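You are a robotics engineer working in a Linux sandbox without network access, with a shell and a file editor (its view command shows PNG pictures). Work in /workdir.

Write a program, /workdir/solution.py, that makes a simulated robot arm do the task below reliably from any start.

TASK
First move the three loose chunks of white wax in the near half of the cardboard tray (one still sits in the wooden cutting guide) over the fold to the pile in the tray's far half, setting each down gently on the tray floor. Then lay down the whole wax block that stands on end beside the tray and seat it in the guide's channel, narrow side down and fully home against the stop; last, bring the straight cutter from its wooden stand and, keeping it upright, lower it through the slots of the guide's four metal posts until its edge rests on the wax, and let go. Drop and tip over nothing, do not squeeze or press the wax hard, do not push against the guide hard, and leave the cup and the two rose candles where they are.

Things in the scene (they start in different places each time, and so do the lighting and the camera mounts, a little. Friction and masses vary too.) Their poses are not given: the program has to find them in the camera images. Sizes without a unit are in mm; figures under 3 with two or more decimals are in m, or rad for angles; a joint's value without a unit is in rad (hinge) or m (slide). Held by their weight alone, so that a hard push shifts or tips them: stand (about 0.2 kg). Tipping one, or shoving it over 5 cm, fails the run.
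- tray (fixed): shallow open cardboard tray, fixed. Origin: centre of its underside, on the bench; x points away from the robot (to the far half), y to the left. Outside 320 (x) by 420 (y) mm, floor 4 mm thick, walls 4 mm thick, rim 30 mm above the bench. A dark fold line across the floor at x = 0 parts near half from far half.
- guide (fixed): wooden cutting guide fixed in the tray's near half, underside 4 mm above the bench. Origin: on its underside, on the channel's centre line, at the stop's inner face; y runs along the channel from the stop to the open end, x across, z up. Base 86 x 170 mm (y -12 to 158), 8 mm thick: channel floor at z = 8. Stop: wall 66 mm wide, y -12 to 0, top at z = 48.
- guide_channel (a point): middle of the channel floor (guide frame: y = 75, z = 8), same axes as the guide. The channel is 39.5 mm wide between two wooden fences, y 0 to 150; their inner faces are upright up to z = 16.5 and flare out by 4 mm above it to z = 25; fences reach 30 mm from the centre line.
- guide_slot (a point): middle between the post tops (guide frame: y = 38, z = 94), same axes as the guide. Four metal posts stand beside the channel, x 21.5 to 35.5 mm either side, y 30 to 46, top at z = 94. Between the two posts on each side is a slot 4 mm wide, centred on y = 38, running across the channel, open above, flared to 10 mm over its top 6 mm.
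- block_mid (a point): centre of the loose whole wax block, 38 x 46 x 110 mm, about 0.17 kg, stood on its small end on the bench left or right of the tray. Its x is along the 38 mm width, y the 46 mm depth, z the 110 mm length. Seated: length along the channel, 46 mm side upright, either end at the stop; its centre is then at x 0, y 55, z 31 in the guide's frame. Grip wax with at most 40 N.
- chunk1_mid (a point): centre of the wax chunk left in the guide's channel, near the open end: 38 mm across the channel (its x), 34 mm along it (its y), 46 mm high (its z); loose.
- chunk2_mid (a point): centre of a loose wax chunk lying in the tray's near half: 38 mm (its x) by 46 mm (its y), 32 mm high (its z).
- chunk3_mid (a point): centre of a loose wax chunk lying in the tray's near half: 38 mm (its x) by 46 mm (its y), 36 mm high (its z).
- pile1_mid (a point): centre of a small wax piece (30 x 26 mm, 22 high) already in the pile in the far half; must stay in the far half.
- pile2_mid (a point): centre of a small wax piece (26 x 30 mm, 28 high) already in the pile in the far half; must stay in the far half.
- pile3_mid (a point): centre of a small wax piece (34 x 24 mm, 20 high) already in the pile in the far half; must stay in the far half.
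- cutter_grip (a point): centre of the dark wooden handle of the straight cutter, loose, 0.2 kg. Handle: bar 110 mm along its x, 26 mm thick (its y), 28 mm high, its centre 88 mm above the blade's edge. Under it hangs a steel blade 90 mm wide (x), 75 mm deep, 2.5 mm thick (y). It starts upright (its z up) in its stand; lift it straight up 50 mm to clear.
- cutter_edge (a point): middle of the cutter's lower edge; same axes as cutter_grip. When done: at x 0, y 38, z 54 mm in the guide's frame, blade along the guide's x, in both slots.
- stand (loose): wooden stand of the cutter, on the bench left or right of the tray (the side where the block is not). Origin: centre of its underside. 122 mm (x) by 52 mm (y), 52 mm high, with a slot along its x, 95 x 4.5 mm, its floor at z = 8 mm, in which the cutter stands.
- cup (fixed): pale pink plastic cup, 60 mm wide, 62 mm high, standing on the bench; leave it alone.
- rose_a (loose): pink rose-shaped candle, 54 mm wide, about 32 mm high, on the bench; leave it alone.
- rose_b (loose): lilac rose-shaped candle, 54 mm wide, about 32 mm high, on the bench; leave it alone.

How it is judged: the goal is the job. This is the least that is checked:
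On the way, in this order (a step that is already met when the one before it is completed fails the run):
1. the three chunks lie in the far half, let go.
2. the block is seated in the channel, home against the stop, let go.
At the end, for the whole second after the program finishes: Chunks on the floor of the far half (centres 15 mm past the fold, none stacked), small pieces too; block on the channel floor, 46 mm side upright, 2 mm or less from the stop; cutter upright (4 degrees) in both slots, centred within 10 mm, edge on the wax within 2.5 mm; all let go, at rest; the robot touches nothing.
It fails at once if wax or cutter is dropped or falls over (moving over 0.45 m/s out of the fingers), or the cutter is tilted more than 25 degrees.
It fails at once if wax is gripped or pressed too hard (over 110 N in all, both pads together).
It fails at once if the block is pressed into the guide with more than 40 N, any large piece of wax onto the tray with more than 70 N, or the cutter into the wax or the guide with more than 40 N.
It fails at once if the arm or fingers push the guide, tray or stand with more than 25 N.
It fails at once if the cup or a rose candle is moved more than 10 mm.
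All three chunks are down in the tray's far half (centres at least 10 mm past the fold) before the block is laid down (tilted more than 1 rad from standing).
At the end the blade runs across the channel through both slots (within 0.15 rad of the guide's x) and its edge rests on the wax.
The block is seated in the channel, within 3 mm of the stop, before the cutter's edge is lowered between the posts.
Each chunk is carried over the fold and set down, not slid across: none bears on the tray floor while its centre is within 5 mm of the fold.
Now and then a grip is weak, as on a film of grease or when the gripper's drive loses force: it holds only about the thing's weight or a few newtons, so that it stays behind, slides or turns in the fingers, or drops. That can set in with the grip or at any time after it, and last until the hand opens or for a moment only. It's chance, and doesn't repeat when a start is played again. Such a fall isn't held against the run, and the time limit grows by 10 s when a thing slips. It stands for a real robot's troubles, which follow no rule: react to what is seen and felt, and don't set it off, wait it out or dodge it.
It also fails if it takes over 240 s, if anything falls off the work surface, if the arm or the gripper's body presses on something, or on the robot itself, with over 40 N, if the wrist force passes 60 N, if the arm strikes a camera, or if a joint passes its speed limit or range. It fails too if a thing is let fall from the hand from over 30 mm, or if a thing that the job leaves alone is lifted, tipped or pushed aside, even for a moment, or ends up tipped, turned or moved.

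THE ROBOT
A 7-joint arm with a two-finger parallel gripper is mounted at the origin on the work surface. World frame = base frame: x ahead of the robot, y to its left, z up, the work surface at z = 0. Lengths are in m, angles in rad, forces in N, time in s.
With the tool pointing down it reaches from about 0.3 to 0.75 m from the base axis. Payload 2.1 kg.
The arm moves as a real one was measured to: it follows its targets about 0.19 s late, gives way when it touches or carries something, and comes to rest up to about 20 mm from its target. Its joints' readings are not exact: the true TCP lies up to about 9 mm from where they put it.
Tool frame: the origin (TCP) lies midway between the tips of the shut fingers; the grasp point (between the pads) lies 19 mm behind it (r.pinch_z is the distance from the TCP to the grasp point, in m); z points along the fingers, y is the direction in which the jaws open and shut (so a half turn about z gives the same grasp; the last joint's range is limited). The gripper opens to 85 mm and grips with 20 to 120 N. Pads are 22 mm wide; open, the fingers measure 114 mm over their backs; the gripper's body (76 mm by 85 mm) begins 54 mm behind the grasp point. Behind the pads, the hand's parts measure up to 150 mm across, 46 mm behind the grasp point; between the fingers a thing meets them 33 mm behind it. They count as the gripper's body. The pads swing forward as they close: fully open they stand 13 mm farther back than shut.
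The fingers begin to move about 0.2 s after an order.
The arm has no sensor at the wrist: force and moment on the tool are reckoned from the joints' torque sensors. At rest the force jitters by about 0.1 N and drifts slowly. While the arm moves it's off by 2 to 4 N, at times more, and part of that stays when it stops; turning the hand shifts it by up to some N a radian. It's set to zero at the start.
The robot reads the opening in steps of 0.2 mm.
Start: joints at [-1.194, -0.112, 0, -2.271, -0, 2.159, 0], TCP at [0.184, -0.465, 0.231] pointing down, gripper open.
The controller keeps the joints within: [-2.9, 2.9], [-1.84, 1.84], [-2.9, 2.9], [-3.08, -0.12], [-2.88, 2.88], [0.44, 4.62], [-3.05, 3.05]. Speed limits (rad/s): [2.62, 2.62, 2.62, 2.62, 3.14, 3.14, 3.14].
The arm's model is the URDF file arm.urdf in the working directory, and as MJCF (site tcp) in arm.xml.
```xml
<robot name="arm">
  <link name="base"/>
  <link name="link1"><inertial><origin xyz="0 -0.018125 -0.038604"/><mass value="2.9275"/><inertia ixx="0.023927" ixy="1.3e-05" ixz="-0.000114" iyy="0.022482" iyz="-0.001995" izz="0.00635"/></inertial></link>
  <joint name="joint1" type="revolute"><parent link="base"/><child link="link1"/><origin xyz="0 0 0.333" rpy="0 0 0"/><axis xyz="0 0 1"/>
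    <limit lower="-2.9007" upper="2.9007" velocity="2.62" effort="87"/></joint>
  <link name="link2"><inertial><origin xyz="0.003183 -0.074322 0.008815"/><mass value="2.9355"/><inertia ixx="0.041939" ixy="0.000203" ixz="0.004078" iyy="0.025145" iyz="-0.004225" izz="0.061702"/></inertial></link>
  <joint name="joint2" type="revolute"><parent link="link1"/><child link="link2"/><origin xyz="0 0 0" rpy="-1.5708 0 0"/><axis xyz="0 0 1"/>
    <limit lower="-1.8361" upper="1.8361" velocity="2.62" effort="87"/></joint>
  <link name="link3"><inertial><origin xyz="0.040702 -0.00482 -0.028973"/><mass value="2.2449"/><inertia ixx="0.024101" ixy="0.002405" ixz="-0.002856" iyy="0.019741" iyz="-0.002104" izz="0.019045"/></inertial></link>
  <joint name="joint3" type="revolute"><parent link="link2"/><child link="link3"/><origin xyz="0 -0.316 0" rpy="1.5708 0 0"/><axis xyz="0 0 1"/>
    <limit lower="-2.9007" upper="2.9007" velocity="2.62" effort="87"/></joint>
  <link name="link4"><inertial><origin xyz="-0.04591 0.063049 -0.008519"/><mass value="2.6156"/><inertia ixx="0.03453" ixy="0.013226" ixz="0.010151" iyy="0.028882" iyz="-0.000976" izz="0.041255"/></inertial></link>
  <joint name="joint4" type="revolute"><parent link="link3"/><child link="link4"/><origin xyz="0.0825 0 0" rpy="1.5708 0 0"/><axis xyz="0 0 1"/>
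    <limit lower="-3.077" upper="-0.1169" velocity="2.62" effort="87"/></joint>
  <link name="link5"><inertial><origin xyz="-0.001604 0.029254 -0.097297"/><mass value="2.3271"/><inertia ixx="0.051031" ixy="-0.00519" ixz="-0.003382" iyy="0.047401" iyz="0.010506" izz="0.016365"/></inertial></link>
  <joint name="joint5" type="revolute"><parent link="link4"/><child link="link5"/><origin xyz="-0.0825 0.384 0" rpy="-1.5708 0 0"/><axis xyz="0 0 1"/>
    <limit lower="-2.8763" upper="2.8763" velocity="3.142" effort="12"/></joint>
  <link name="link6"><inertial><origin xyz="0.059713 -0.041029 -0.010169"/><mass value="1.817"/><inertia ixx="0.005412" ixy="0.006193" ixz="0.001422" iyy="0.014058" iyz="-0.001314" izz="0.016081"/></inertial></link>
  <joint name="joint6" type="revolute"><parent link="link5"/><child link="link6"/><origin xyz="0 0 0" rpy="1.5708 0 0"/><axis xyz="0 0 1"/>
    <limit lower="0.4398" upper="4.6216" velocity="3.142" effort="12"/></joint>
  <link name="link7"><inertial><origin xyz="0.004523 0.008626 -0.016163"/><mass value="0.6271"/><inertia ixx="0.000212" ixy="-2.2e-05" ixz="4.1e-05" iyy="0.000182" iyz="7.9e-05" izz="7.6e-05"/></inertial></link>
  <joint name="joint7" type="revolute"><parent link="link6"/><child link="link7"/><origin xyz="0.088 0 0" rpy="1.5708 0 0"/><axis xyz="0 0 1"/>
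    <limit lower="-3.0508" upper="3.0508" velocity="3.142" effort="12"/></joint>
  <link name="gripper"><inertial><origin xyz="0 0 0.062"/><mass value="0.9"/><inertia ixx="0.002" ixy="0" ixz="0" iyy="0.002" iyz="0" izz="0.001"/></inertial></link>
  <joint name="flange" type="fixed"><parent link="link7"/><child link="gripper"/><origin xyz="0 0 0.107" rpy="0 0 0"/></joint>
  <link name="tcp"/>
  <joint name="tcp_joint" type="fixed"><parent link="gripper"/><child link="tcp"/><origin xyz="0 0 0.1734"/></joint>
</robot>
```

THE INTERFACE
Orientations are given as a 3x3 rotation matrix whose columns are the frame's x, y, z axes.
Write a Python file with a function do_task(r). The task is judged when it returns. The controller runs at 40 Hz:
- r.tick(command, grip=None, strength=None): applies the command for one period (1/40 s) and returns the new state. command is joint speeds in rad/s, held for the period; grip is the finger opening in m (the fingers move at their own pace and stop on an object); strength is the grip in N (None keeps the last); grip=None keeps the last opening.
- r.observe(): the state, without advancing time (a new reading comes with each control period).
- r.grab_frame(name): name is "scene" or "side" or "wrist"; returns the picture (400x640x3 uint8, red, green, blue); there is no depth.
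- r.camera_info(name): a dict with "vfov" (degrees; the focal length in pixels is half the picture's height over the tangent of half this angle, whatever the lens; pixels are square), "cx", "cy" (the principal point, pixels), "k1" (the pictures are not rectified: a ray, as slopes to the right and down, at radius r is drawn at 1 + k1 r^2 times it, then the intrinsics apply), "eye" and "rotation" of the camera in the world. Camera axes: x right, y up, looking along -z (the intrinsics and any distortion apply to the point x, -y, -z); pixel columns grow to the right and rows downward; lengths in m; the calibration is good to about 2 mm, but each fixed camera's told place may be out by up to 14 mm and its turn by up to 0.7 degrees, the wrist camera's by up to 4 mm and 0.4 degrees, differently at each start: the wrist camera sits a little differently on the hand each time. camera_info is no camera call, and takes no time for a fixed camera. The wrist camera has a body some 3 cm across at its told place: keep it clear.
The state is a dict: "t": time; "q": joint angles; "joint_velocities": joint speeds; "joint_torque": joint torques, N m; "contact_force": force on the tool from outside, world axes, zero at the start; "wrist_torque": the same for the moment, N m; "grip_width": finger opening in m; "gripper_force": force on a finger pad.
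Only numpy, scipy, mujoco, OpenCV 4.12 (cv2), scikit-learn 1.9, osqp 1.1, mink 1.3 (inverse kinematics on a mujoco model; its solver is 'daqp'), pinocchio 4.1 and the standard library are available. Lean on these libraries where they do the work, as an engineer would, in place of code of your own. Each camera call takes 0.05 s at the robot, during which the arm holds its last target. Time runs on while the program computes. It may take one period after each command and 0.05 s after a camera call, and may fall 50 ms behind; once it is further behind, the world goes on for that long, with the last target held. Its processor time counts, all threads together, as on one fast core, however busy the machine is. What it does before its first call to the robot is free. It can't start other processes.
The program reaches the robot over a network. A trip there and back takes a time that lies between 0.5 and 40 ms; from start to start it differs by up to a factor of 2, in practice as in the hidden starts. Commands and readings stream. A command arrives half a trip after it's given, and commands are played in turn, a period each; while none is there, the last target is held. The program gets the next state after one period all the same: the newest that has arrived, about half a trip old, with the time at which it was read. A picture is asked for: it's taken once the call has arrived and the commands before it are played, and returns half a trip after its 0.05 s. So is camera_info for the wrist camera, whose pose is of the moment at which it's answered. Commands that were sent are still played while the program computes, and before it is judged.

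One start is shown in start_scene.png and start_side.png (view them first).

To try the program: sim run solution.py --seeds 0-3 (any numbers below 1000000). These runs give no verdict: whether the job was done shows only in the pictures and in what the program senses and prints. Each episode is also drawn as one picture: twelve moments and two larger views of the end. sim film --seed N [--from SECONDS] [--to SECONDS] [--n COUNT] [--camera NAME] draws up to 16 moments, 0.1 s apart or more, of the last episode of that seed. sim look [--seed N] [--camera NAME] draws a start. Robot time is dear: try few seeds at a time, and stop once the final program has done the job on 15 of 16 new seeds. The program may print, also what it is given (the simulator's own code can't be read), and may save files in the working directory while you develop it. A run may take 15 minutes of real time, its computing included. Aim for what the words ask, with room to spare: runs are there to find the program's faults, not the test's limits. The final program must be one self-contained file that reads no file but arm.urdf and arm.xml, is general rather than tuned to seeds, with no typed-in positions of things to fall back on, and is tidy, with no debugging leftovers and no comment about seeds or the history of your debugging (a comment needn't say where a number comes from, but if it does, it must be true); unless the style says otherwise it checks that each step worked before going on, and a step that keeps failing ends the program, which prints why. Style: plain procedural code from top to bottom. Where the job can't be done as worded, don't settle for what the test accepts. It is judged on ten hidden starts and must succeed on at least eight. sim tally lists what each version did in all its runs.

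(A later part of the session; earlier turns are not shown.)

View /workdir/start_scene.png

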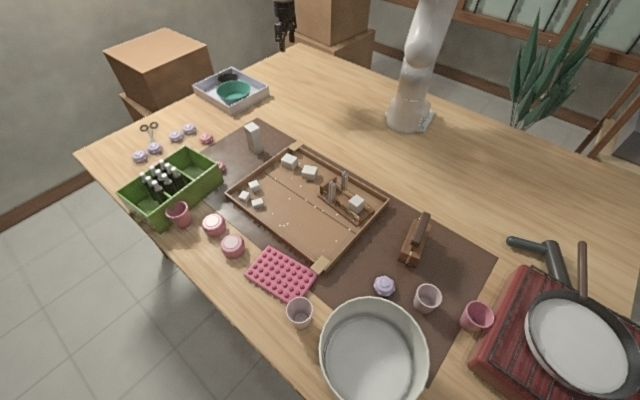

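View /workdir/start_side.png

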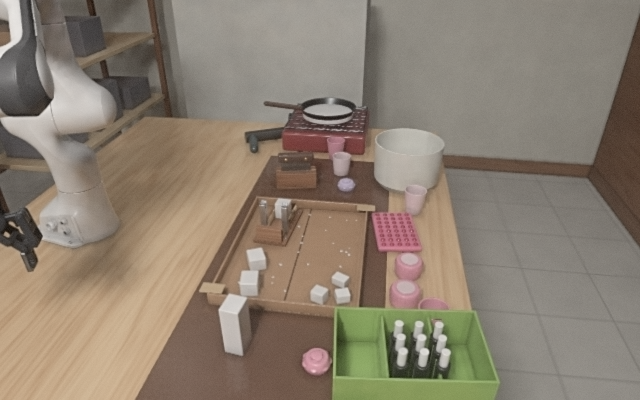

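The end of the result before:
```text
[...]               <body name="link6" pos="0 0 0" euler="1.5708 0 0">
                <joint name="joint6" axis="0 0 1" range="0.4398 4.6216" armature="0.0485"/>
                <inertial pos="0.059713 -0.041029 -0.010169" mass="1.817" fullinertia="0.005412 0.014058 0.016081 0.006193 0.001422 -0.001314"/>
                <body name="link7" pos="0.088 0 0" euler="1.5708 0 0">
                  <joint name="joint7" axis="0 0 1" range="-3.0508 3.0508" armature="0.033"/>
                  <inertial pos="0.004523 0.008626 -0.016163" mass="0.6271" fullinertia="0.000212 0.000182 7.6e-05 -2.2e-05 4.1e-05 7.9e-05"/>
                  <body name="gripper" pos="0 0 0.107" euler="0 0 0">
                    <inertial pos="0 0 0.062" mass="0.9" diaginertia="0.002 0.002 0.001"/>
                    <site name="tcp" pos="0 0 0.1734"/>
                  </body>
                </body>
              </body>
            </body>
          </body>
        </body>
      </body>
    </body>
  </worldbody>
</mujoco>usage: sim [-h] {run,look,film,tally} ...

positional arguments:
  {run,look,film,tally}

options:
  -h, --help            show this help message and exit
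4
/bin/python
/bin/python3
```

```bash
cd /workdir; for c in run look film tally; do sim $c --help; done; ls pics; python -c "import cv2,mujoco,scipy;print(cv2.__version__,mujoco.__version__,scipy.__version__)"; python -c "import matplotlib; print(1)"; sim tally
```

```text
usage: sim run [-h] [--seeds SEEDS] [--film] program

positional arguments:
  program

options:
  -h, --help     show this help message and exit
  --seeds SEEDS
  --film
usage: sim look [-h] [--seed SEED] [--camera CAMERA]

options:
  -h, --help       show this help message and exit
  --seed SEED
  --camera CAMERA
usage: sim film [-h] [--seed SEED] [--from START] [--to STOP] [--n N]
                [--camera CAMERA]

options:
  -h, --help       show this help message and exit
  --seed SEED
  --from START
  --to STOP
  --n N
  --camera CAMERA
usage: sim tally [-h] [program]

positional arguments:
  program

options:
  -h, --help  show this help message and exit
4.12.0 3.10.0 1.16.1
no runs yet
Traceback (most recent call last):
  File "<string>", line 1, in <module>
    import matplotlib; print(1)
    ^^^^^^^^^^^^^^^^^
ModuleNotFoundError: No module named 'matplotlib'
```

```bash
cd /workdir; for s in 0 1 2 3 4 5; do sim look --seed $s; done; sim look --seed 0 --camera wrist; ls pics
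```

```text
picture: /workdir/pics/look_1.png
picture: /workdir/pics/look_2.png
picture: /workdir/pics/look_3.png
picture: /workdir/pics/look_4.png
picture: /workdir/pics/look_5.png
picture: /workdir/pics/look_6.png
picture: /workdir/pics/look_7.png
look_1.png
look_2.png
look_3.png
look_4.png
look_5.png
look_6.png
look_7.png
```

```bash
cd /workdir; python -c "
import cv2,numpy as np
im=[cv2.imread(f'pics/look_{i}.png') for i in range(1,8)]
print([i.shape for i in im])
cv2.imwrite('m.png',np.vstack([np.hstack(im[0:2]),np.hstack(im[2:4]),np.hstack(im[4:6])]))"
```

View /workdir/m.png

View /workdir/pics/look_7.png

```text
[(400, 640, 3), (400, 640, 3), (400, 640, 3), (400, 640, 3), (400, 640, 3), (400, 640, 3), (400, 640, 3)]
```

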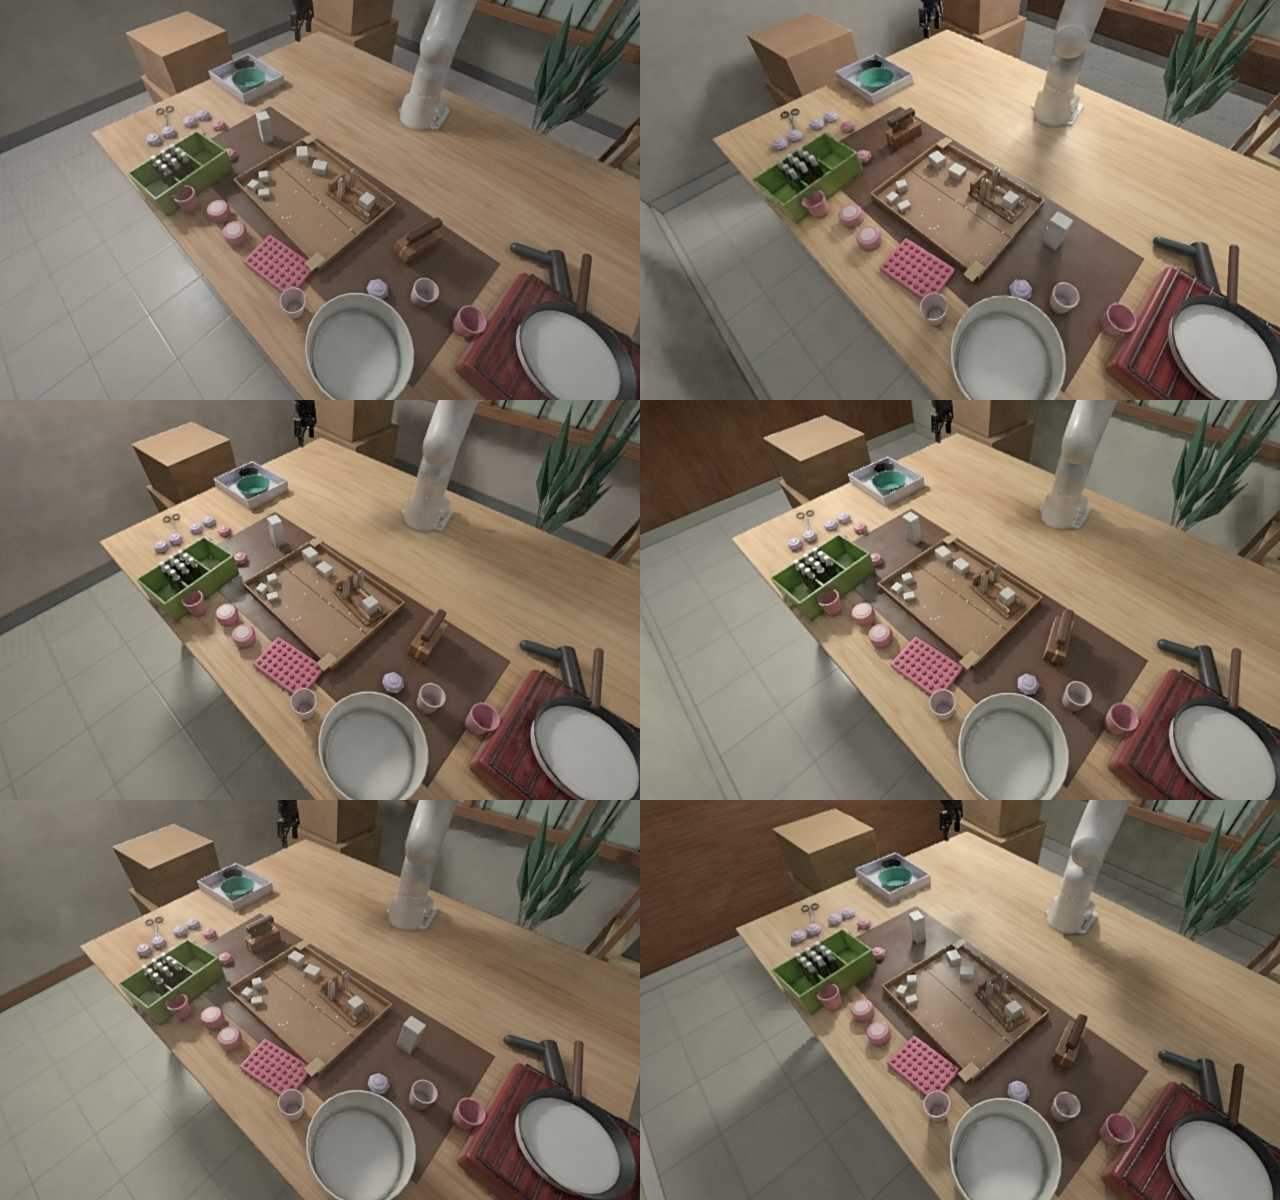

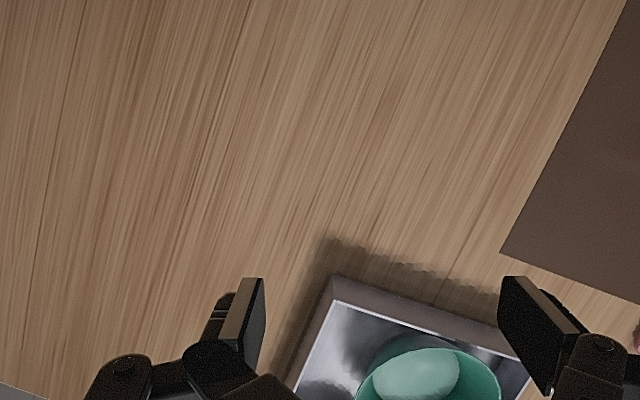

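```bash
cd /workdir; mkdir -p d; cat > ex1.py <<'E'
import numpy as np, mujoco, cv2, pickle, time, os
from scipy.spatial.transform import Rotation as Rot
np.set_printoptions(precision=4,suppress=True,linewidth=160)
m=mujoco.MjModel.from_xml_path('arm.xml'); d=mujoco.MjData(m)
def fk(q):
    d.qpos[:]=q; mujoco.mj_kinematics(m,d); mujoco.mj_comPos(m,d)
    return d.site_xpos[0].copy(), d.site_xmat[0].reshape(3,3).copy()
def jac(q):
    fk(q); J=np.zeros((6,7)); mujoco.mj_jacSite(m,d,J[:3],J[3:],0); return J
def ik(p,R,q):
    q=q.copy()
    for i in range(100):
        pp,RR=fk(q); e=np.r_[p-pp,Rot.from_matrix(R@RR.T).as_rotvec()]
        J=jac(q); Ji=np.linalg.pinv(J); n=np.zeros(7); n[2]=-q[2]
        dq=Ji@e+(np.eye(7)-Ji@J)@n*.5
        q+=dq*min(1,.3/max(1e-9,abs(dq).max()))
    return q
def down(a): 
    return np.array([[np.cos(a),np.sin(a),0],[np.sin(a),-np.cos(a),0],[0,0,-1]])
def do_task(r):
    s=r.observe(); print(s, r.pinch_z, [a for a in dir(r) if a[0]!='_'])
    for c in ['scene','side','wrist']: print(c,r.camera_info(c))
    p,R=fk(s['q']); ci=r.camera_info('wrist'); print(p,R,R.T@(ci['eye']-p),R.T@np.array(ci['rotation']))
    qt=np.array(s['q']); log=[]; shots=[]
    def tick(v,**k):
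        nonlocal qt
        s=r.tick(v,**k); qt=qt+v/40; log.append((qt.copy(),dict(s))); return s
    def go(q,T):
        q0=qt.copy(); n=int(T*40)
        for i in range(1,n+1):
            u=i/n; tick((q0+(q-q0)*(10*u**3-15*u**4+6*u**5)-qt)*40)
    fixed={c:(r.grab_frame(c),r.camera_info(c)) for c in ['scene','side']}
    for (x,y,z,a) in [(.42,-.3,.3,0),(.42,0,.33,0),(.42,.3,.3,0),(.4,.1,.18,0),(.4,.1,.18,1.57),(.4,.1,.18,-1.57),(.4,-.1,.16,0),(.4,-.3,.2,0),(.4,.33,.2,0)]:
        go(ik(np.array([x,y,z]),down(a),qt),2.2)
        for i in range(40): s=tick(np.zeros(7))
        print((x,y,z,a),'err',(fk(s['q'])[0]-fk(qt)[0])*1e3,'dq',(s['q']-qt)*1e3,'F',s['contact_force'])
        shots.append((r.grab_frame('wrist'),r.camera_info('wrist'),dict(r.observe())))
    for g in [.06,.04,.0]:
        for i in range(40): s=tick(np.zeros(7),grip=g)
        shots.append((r.grab_frame('wrist'),r.camera_info('wrist'),dict(r.observe())))
    pickle.dump((log,shots,fixed),open(f'd/ex1_{len(os.listdir("d"))}.pkl','wb'))
E
time sim run ex1.py --seeds 0-1; ls d
```

```text
seed 0: ran (33.86 s)
  peaks (forces smoothed over 0.04 s; joint_speed as a share of its limit): {'wrist_N': 1.49, 'joint_speed': 0.7}
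  printed:
    {'t': 0.0, 'q': array([-1.194 , -0.1051,  0.    , -2.2699, -0.    ,  2.1592,  0.    ]), 'joint_velocities': array([-0.0026, -0.0011, -0.0021, -0.0002,  0.0012,  0.0042,  0.0014]), 'joint_torque': array([ -0.0327, -27.73  ,  -0.1048,  23.3281,   0.6598,   2.5481,  -0.0011]), 'contact_force': array([0., 0., 0.]), 'wrist_torque': array([-0.0028, -0.0018, -0.0042]), 'gripper_force': 0.0, 'grip_width': 0.08541} 0.0187 ['PlanningError', 'camera_info', 'grab_frame', 'observe', 'pinch_z', 'tick']
    scene {'vfov': 65.87927714126288, 'cx': 322.4670731100721, 'cy': 194.75528117189833, 'k1': -0.013788578447632231, 'eye': array([0.9897, 0.4406, 0.7969]), 'rotation': array([[-0.7049, -0.5505,  0.4472],
           [ 0.7091, -0.5592,  0.4294],
           [ 0.0137,  0.6198,  0.7846]])}
    side {'vfov': 47.13940285181705, 'cx': 318.69309009505355, 'cy': 204.33966969040785, 'k1': -0.061430506958917185, 'eye': array([ 0.7529, -0.9301,  0.6664]), 'rotation': array([[ 0.9872, -0.0848,  0.1354],
           [ 0.1597,  0.5042, -0.8487],
           [ 0.0037,  0.8594,  0.5112]])}
    wrist {'vfov': 52.43219957901038, 'cx': 327.88987131286734, 'cy': 197.84750047213032, 'k1': -0.07552482243373564, 'eye': array([ 0.14  , -0.4014,  0.3707]), 'rotation': array([[ 0.9293, -0.3532, -0.1076],
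           [ 0.3693,  0.8886,  0.2721],
           [-0.0005, -0.2926,  0.9562]])}
    [ 0.1839 -0.4647  0.2285] [[ 0.3679 -0.9299 -0.0021]
     [-0.9298 -0.3679  0.0052]
     [-0.0056 -0.     -1.    ]] [-0.0758  0.0175 -0.1418] [[-0.0014 -0.9546 -0.298 ]
     [-1.      0.0015 -0.    ]
     [ 0.0005  0.298  -0.9546]]
    (0.42, -0.3, 0.3, 0) err [ 4.3703 -2.9911 -6.9813] dq [-4.5271 10.7858  4.8051 -8.941  -0.0052 31.828  16.9992] F [-5.1117 -1.9157 -2.0205]
    (0.42, 0, 0.33, 0) err [ 9.5123 -1.8138 -1.2979] dq [ -9.3116  23.563    5.5607  15.0592   0.0257  16.7765 -22.0738] F [-4.0998 -2.3146 -1.163 ]
    (0.42, 0.3, 0.3, 0) err [-5.4327 -4.9815 -1.0696] dq [ -7.2345 -12.1077   5.5658 -13.5483   0.0217 -10.2426 -20.635 ] F [-5.2644 -2.6437 -0.3933]
    (0.4, 0.1, 0.18, 0) err [ 1.4971  4.0747 -1.8779] dq [ 10.2559  28.4326  -1.8671  28.0659   0.0333 -23.626   22.0985] F [-4.0216 -0.6094 -0.7279]
    (0.4, 0.1, 0.18, 1.57) err [ 0.9732  3.452  -2.4607] dq [  9.1053  28.4505  -1.8353  26.6938  -0.0103 -23.6236  21.2171] F [-3.3456 -7.3302 -0.5838]
    (0.4, 0.1, 0.18, -1.57) err [ 1.3387  2.427  -2.4261] dq [  6.4836  28.0612  -1.8398  26.2041   0.013  -22.6509 -16.4182] F [ 1.0223  0.2076 -1.0287]
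    (0.4, -0.1, 0.16, 0) err [-0.3479  3.1152  3.0531] dq [  9.1782   0.7213  -2.3743  13.9585   0.0265 -28.1485  21.1945] F [-4.3962  0.0281  0.1198]
    (0.4, -0.3, 0.2, 0) err [ 1.5888  2.0692 -2.396 ] dq [  7.5314  -9.3612  -2.373  -22.7254  -0.0041  32.672   20.0806] F [-4.5395 -0.8736 -1.241 ]
    (0.4, 0.33, 0.2, 0) err [-0.2471  0.4092 -1.9572] dq [ -9.7275 -10.9112  10.7265 -24.132    0.001   34.0418 -17.3688] F [-3.1968 -0.977  -0.3362]
seed 1: ran (33.9 s)
  peaks (forces smoothed over 0.04 s; joint_speed as a share of its limit): {'wrist_N': 1.48, 'joint_speed': 0.7}
  printed:
    {'t': 0.0, 'q': array([-1.194 , -0.1051,  0.    , -2.2699,  0.    ,  2.1592, -0.    ]), 'joint_velocities': array([-0.0022, -0.0002,  0.0027,  0.002 ,  0.0015,  0.0023,  0.0021]), 'joint_torque': array([ -0.028 , -27.6949,  -0.0879,  23.3698,   0.691 ,   2.5616,  -0.0017]), 'contact_force': array([0., 0., 0.]), 'wrist_torque': array([ 0.0041, -0.0094,  0.0028]), 'gripper_force': 0.0, 'grip_width': 0.08541} 0.0187 ['PlanningError', 'camera_info', 'grab_frame', 'observe', 'pinch_z', 'tick']
    scene {'vfov': 65.87927714126288, 'cx': 322.4670731100721, 'cy': 194.75528117189833, 'k1': -0.013788578447632231, 'eye': array([0.9959, 0.4215, 0.7509]), 'rotation': array([[-0.676 , -0.5741,  0.4619],
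           [ 0.7368, -0.5328,  0.4162],
           [ 0.0071,  0.6217,  0.7832]])}
    side {'vfov': 47.13940285181705, 'cx': 318.69309009505355, 'cy': 204.33966969040785, 'k1': -0.061430506958917185, 'eye': array([ 0.7527, -0.9166,  0.6818]), 'rotation': array([[ 0.99  , -0.0502,  0.1316],
           [ 0.1382,  0.5253, -0.8396],
           [-0.027 ,  0.8494,  0.527 ]])}
    wrist {'vfov': 52.43219957901038, 'cx': 327.88987131286734, 'cy': 197.84750047213032, 'k1': -0.07552482243373564, 'eye': array([ 0.14  , -0.4014,  0.3706]), 'rotation': array([[ 0.9293, -0.3532, -0.1076],
           [ 0.3693,  0.8886,  0.2721],
           [-0.0005, -0.2926,  0.9562]])}
    [ 0.1839 -0.4647  0.2285] [[ 0.368  -0.9298 -0.0021]
     [-0.9298 -0.368   0.0052]
     [-0.0056 -0.     -1.    ]] [-0.0758  0.0175 -0.1418] [[-0.0014 -0.9546 -0.2979]
     [-1.      0.0015 -0.0001]
     [ 0.0005  0.2979 -0.9546]]
    (0.42, -0.3, 0.3, 0) err [ 4.3488 -2.9946 -6.9761] dq [-4.5518 10.7864  4.7968 -8.9116  0.0031 31.7347 17.0295] F [ 0.1761  4.4475 -0.9491]
    (0.42, 0, 0.33, 0) err [ 9.4894 -1.8077 -1.3009] dq [ -9.3114  23.5633   5.5832  15.0714   0.0135  16.68   -22.0448] F [0.6143 2.9728 0.507 ]
    (0.42, 0.3, 0.3, 0) err [-5.4296 -4.994  -1.0588] dq [ -7.2767 -12.1334   5.6034 -13.55    -0.0197 -10.26   -20.6154] F [0.8525 3.1029 0.5301]
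    (0.4, 0.1, 0.18, 0) err [ 1.4941  4.0907 -1.8713] dq [ 10.257   28.4333  -1.8186  28.089    0.0231 -23.6609  22.1355] F [2.007  3.3798 0.8433]
    (0.4, 0.1, 0.18, 1.57) err [ 0.9698  3.4507 -2.4436] dq [  9.0788  28.4032  -1.812   26.6964   0.0042 -23.667   21.2603] F [-1.6089  5.3696 -0.616 ]
    (0.4, 0.1, 0.18, -1.57) err [ 1.333   2.4163 -2.4166] dq [  6.4552  28.0348  -1.8314  26.2114   0.0117 -22.7069 -16.3837] F [ 0.7043 -0.6079 -0.2076]
    (0.4, -0.1, 0.16, 0) err [-0.3429  3.1537  3.058 ] dq [  9.2053   0.6983  -2.286   13.9504  -0.0012 -28.1632  21.225 ] F [1.2612 4.3515 0.0985]
    (0.4, -0.3, 0.2, 0) err [ 1.5871  2.0845 -2.3862] dq [  7.5463  -9.3958  -2.3695 -22.7337   0.0093  32.6312  20.1694] F [2.3374 5.0496 0.4653]
    (0.4, 0.33, 0.2, 0) err [-0.2212  0.413  -1.919 ] dq [ -9.775  -10.9372  10.7407 -24.0692   0.0246  34.0073 -17.3197] F [ 1.8885  2.8311 -0.7764]
seed 0 drawn, picture: /workdir/pics/film_2_0.png
seed 1 drawn, picture: /workdir/pics/film_2_1.png
2 run
ex1_0.pkl
ex1_1.pkl

real	0m51.964s
user	0m0.071s
sys	0m0.005s
```

```bash
cd /workdir; python -c "
import cv2,numpy as np,pickle
for k in (0,1):
  log,sh,fx=pickle.load(open(f'd/ex1_{k}.pkl','rb'))
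  im=[s[0][...,::-1] for s in sh]
  cv2.imwrite(f'm{k}.png',np.vstack([np.hstack(im[i:i+3]) for i in range(0,12,3)]))"
```

View /workdir/m0.png

View /workdir/m1.png

View /workdir/pics/film_2_0.png

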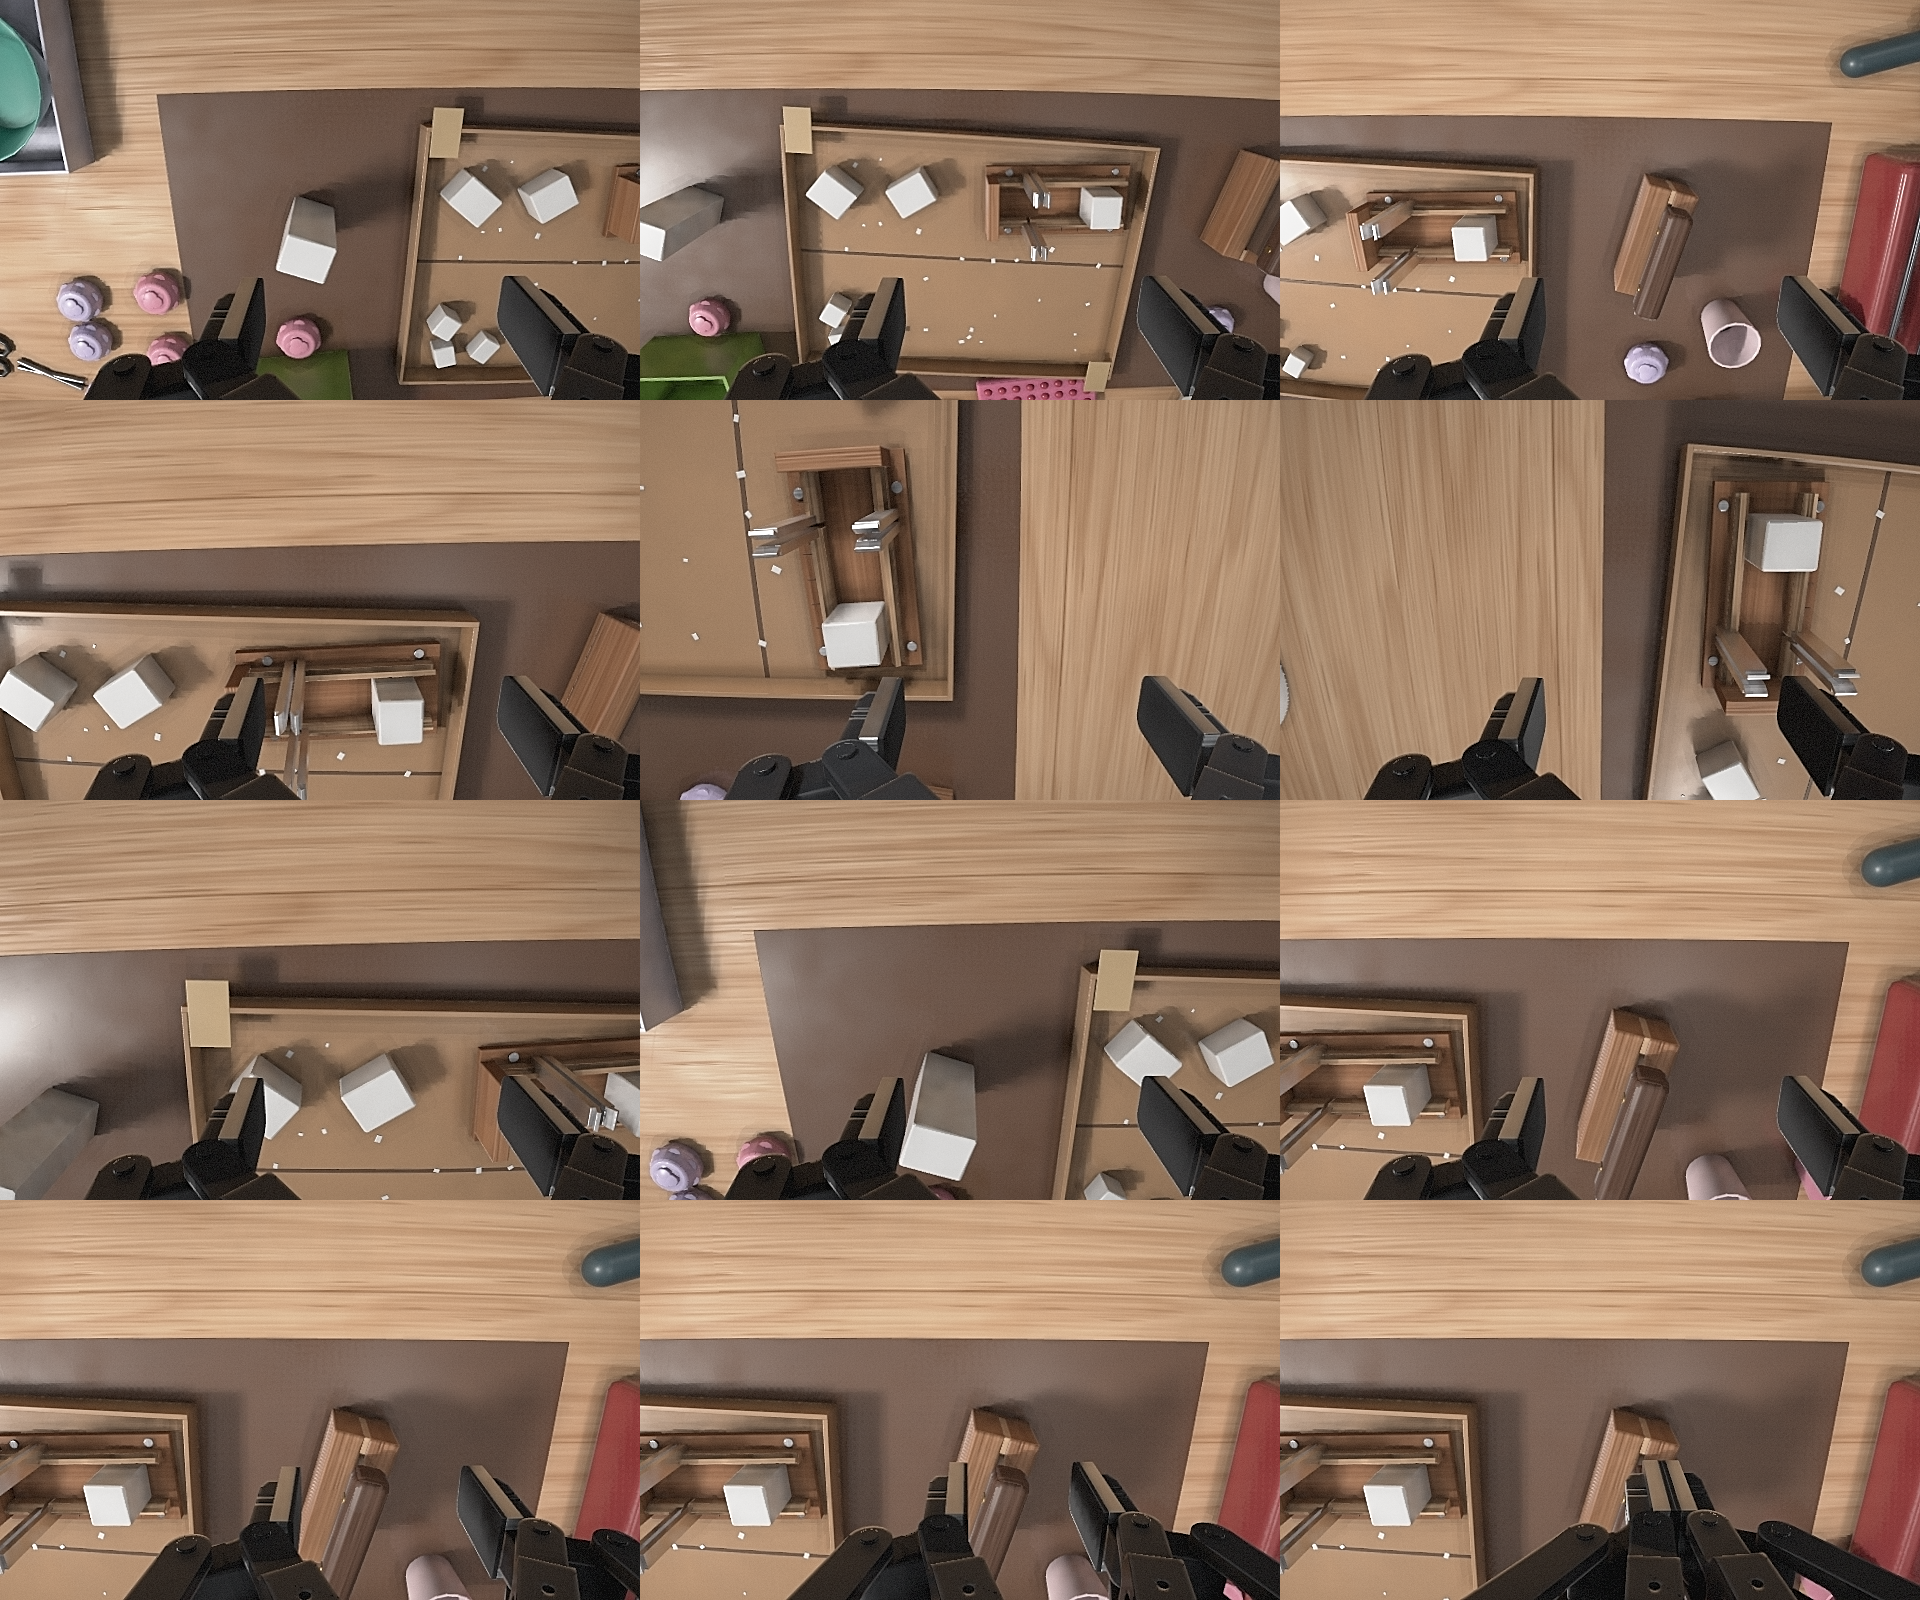

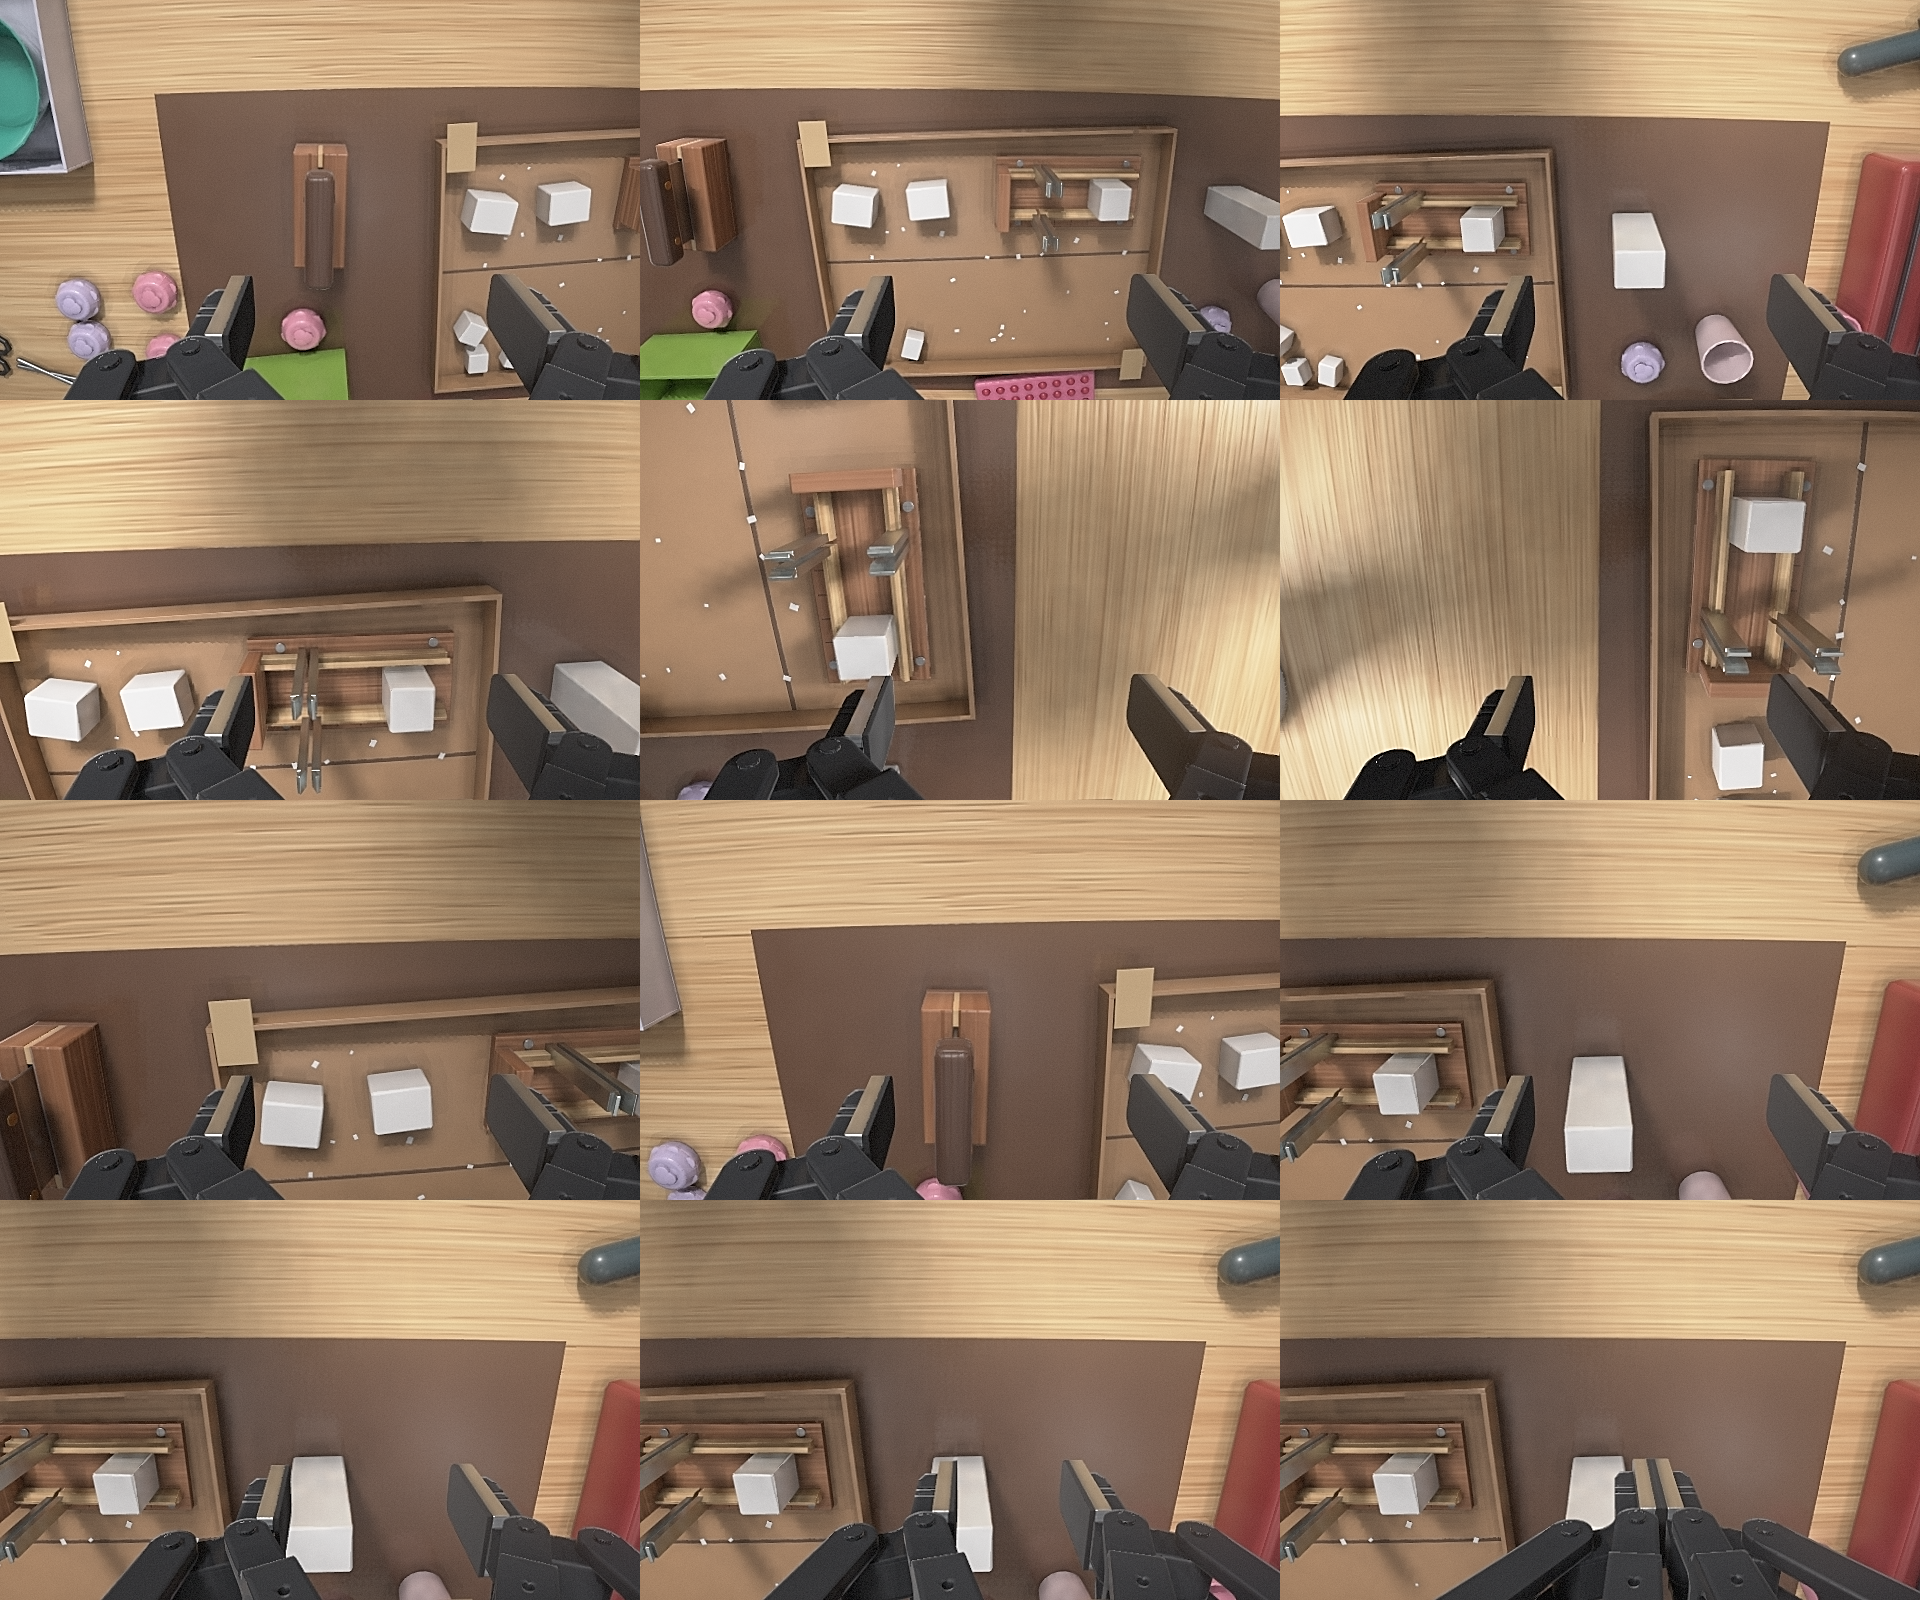

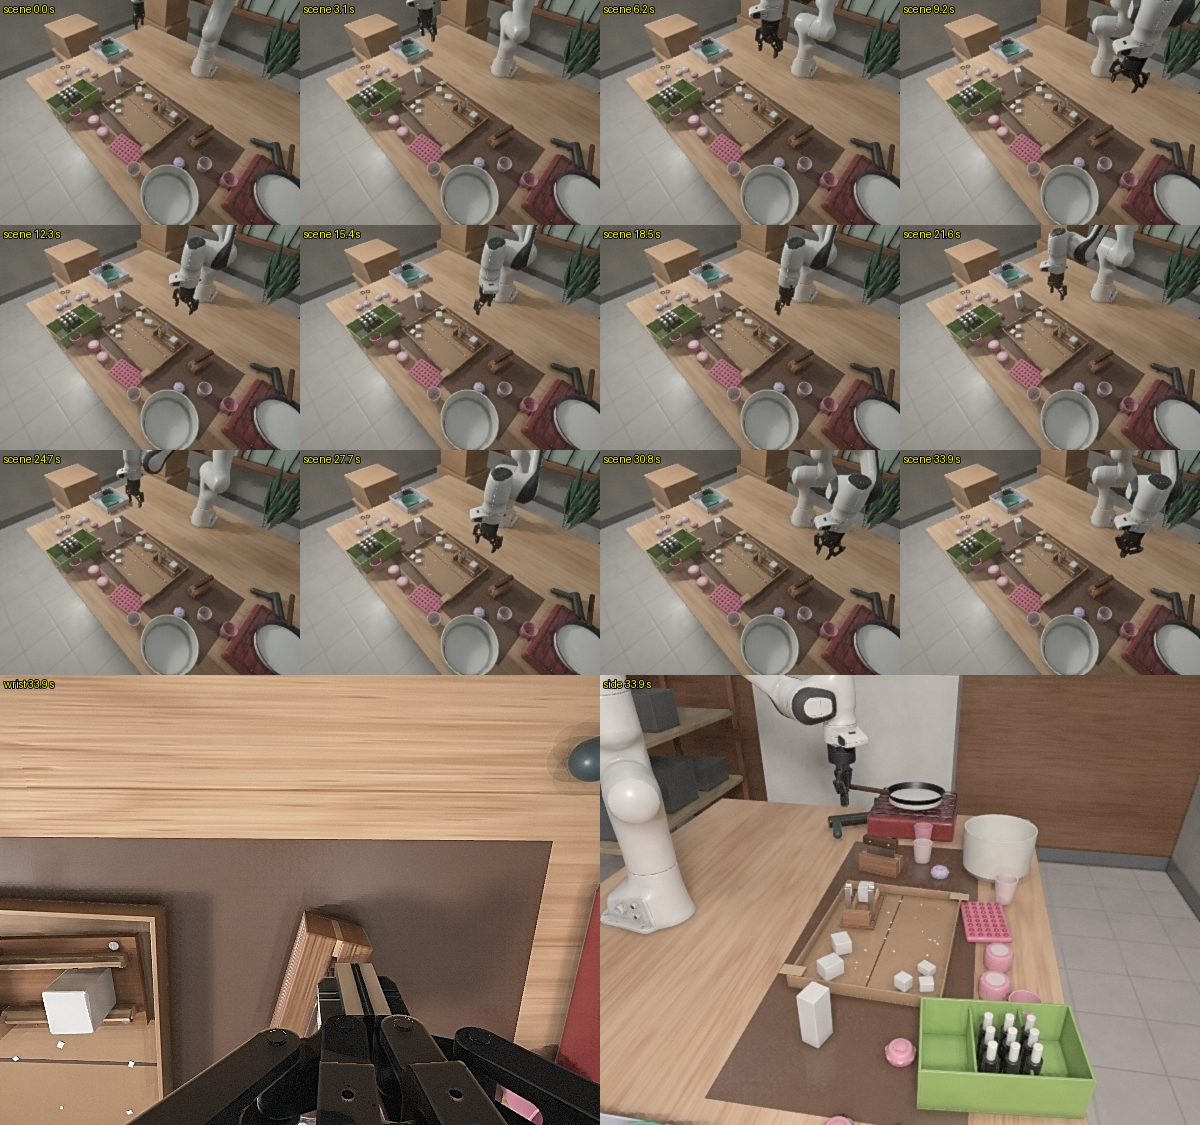

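```bash
cd /workdir; cat > pl.py <<'E'
import cv2,numpy as np
COL=[(200,0,0),(0,140,0),(0,0,220),(0,140,200),(160,0,160),(120,120,0),(0,0,0)]
def plot(rows,fn,W=1500,H=170):
    out=[]
    for name,t,ys in rows:
        ys=np.asarray(ys,float); ys=ys.reshape(len(t),-1); t=np.asarray(t)
        im=np.full((H,W,3),255,np.uint8); lo,hi=np.nanmin(ys),np.nanmax(ys); hi+=1e-9
        X=lambda t_:60+(t_-t[0])/(t[-1]-t[0])*(W-70); Y=lambda y:H-14-(y-lo)/(hi-lo)*(H-24)
        st=max(1,int((t[-1]-t[0])/25))
        for k in range(int(np.ceil(t[0])),int(t[-1])+1,st):
            cv2.line(im,(int(X(k)),0),(int(X(k)),H),(225,225,225)); cv2.putText(im,str(k),(int(X(k)),H-2),0,.35,(0,0,0))
        for v in list(np.linspace(lo,hi,5)): cv2.putText(im,'%.3g'%v,(0,int(Y(v))+4),0,.38,(0,0,0)); cv2.line(im,(55,int(Y(v))),(W,int(Y(v))),(235,235,235))
        if lo<0<hi: cv2.line(im,(55,int(Y(0))),(W,int(Y(0))),(150,150,150))
        for j in range(ys.shape[1]): cv2.polylines(im,[(np.c_[X(t),Y(ys[:,j])]*16).astype(np.int32)],False,COL[j%7],1,cv2.LINE_AA,4)
        cv2.putText(im,name,(70,12),0,.45,(0,0,0)); out.append(im)
    cv2.imwrite(fn,np.vstack(out))
E
cat > a1.py <<'E'
import pickle; from pl import *
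log,sh,fx=pickle.load(open('d/ex1_0.pkl','rb'))
qt=np.array([l[0] for l in log]); g=lambda k:np.array([l[1][k] for l in log]); t=g('t');q=g('q');v=g('joint_velocities')
plot([(f'j{j+1} err(mrad), v*100',t,np.c_[(qt-q)[:,j]*1e3,v[:,j]*190]) for j in range(7)]+[('F',t,g('contact_force')),('w',t,g('grip_width'))],'p.png')
print(np.diff(t)[:20])
E
python a1.py
```

View /workdir/p.png

```text
[0.025 0.025 0.025 0.025 0.025 0.025 0.025 0.025 0.025 0.025 0.025 0.025
 0.025 0.025 0.025 0.025 0.025 0.025 0.025 0.025]
```

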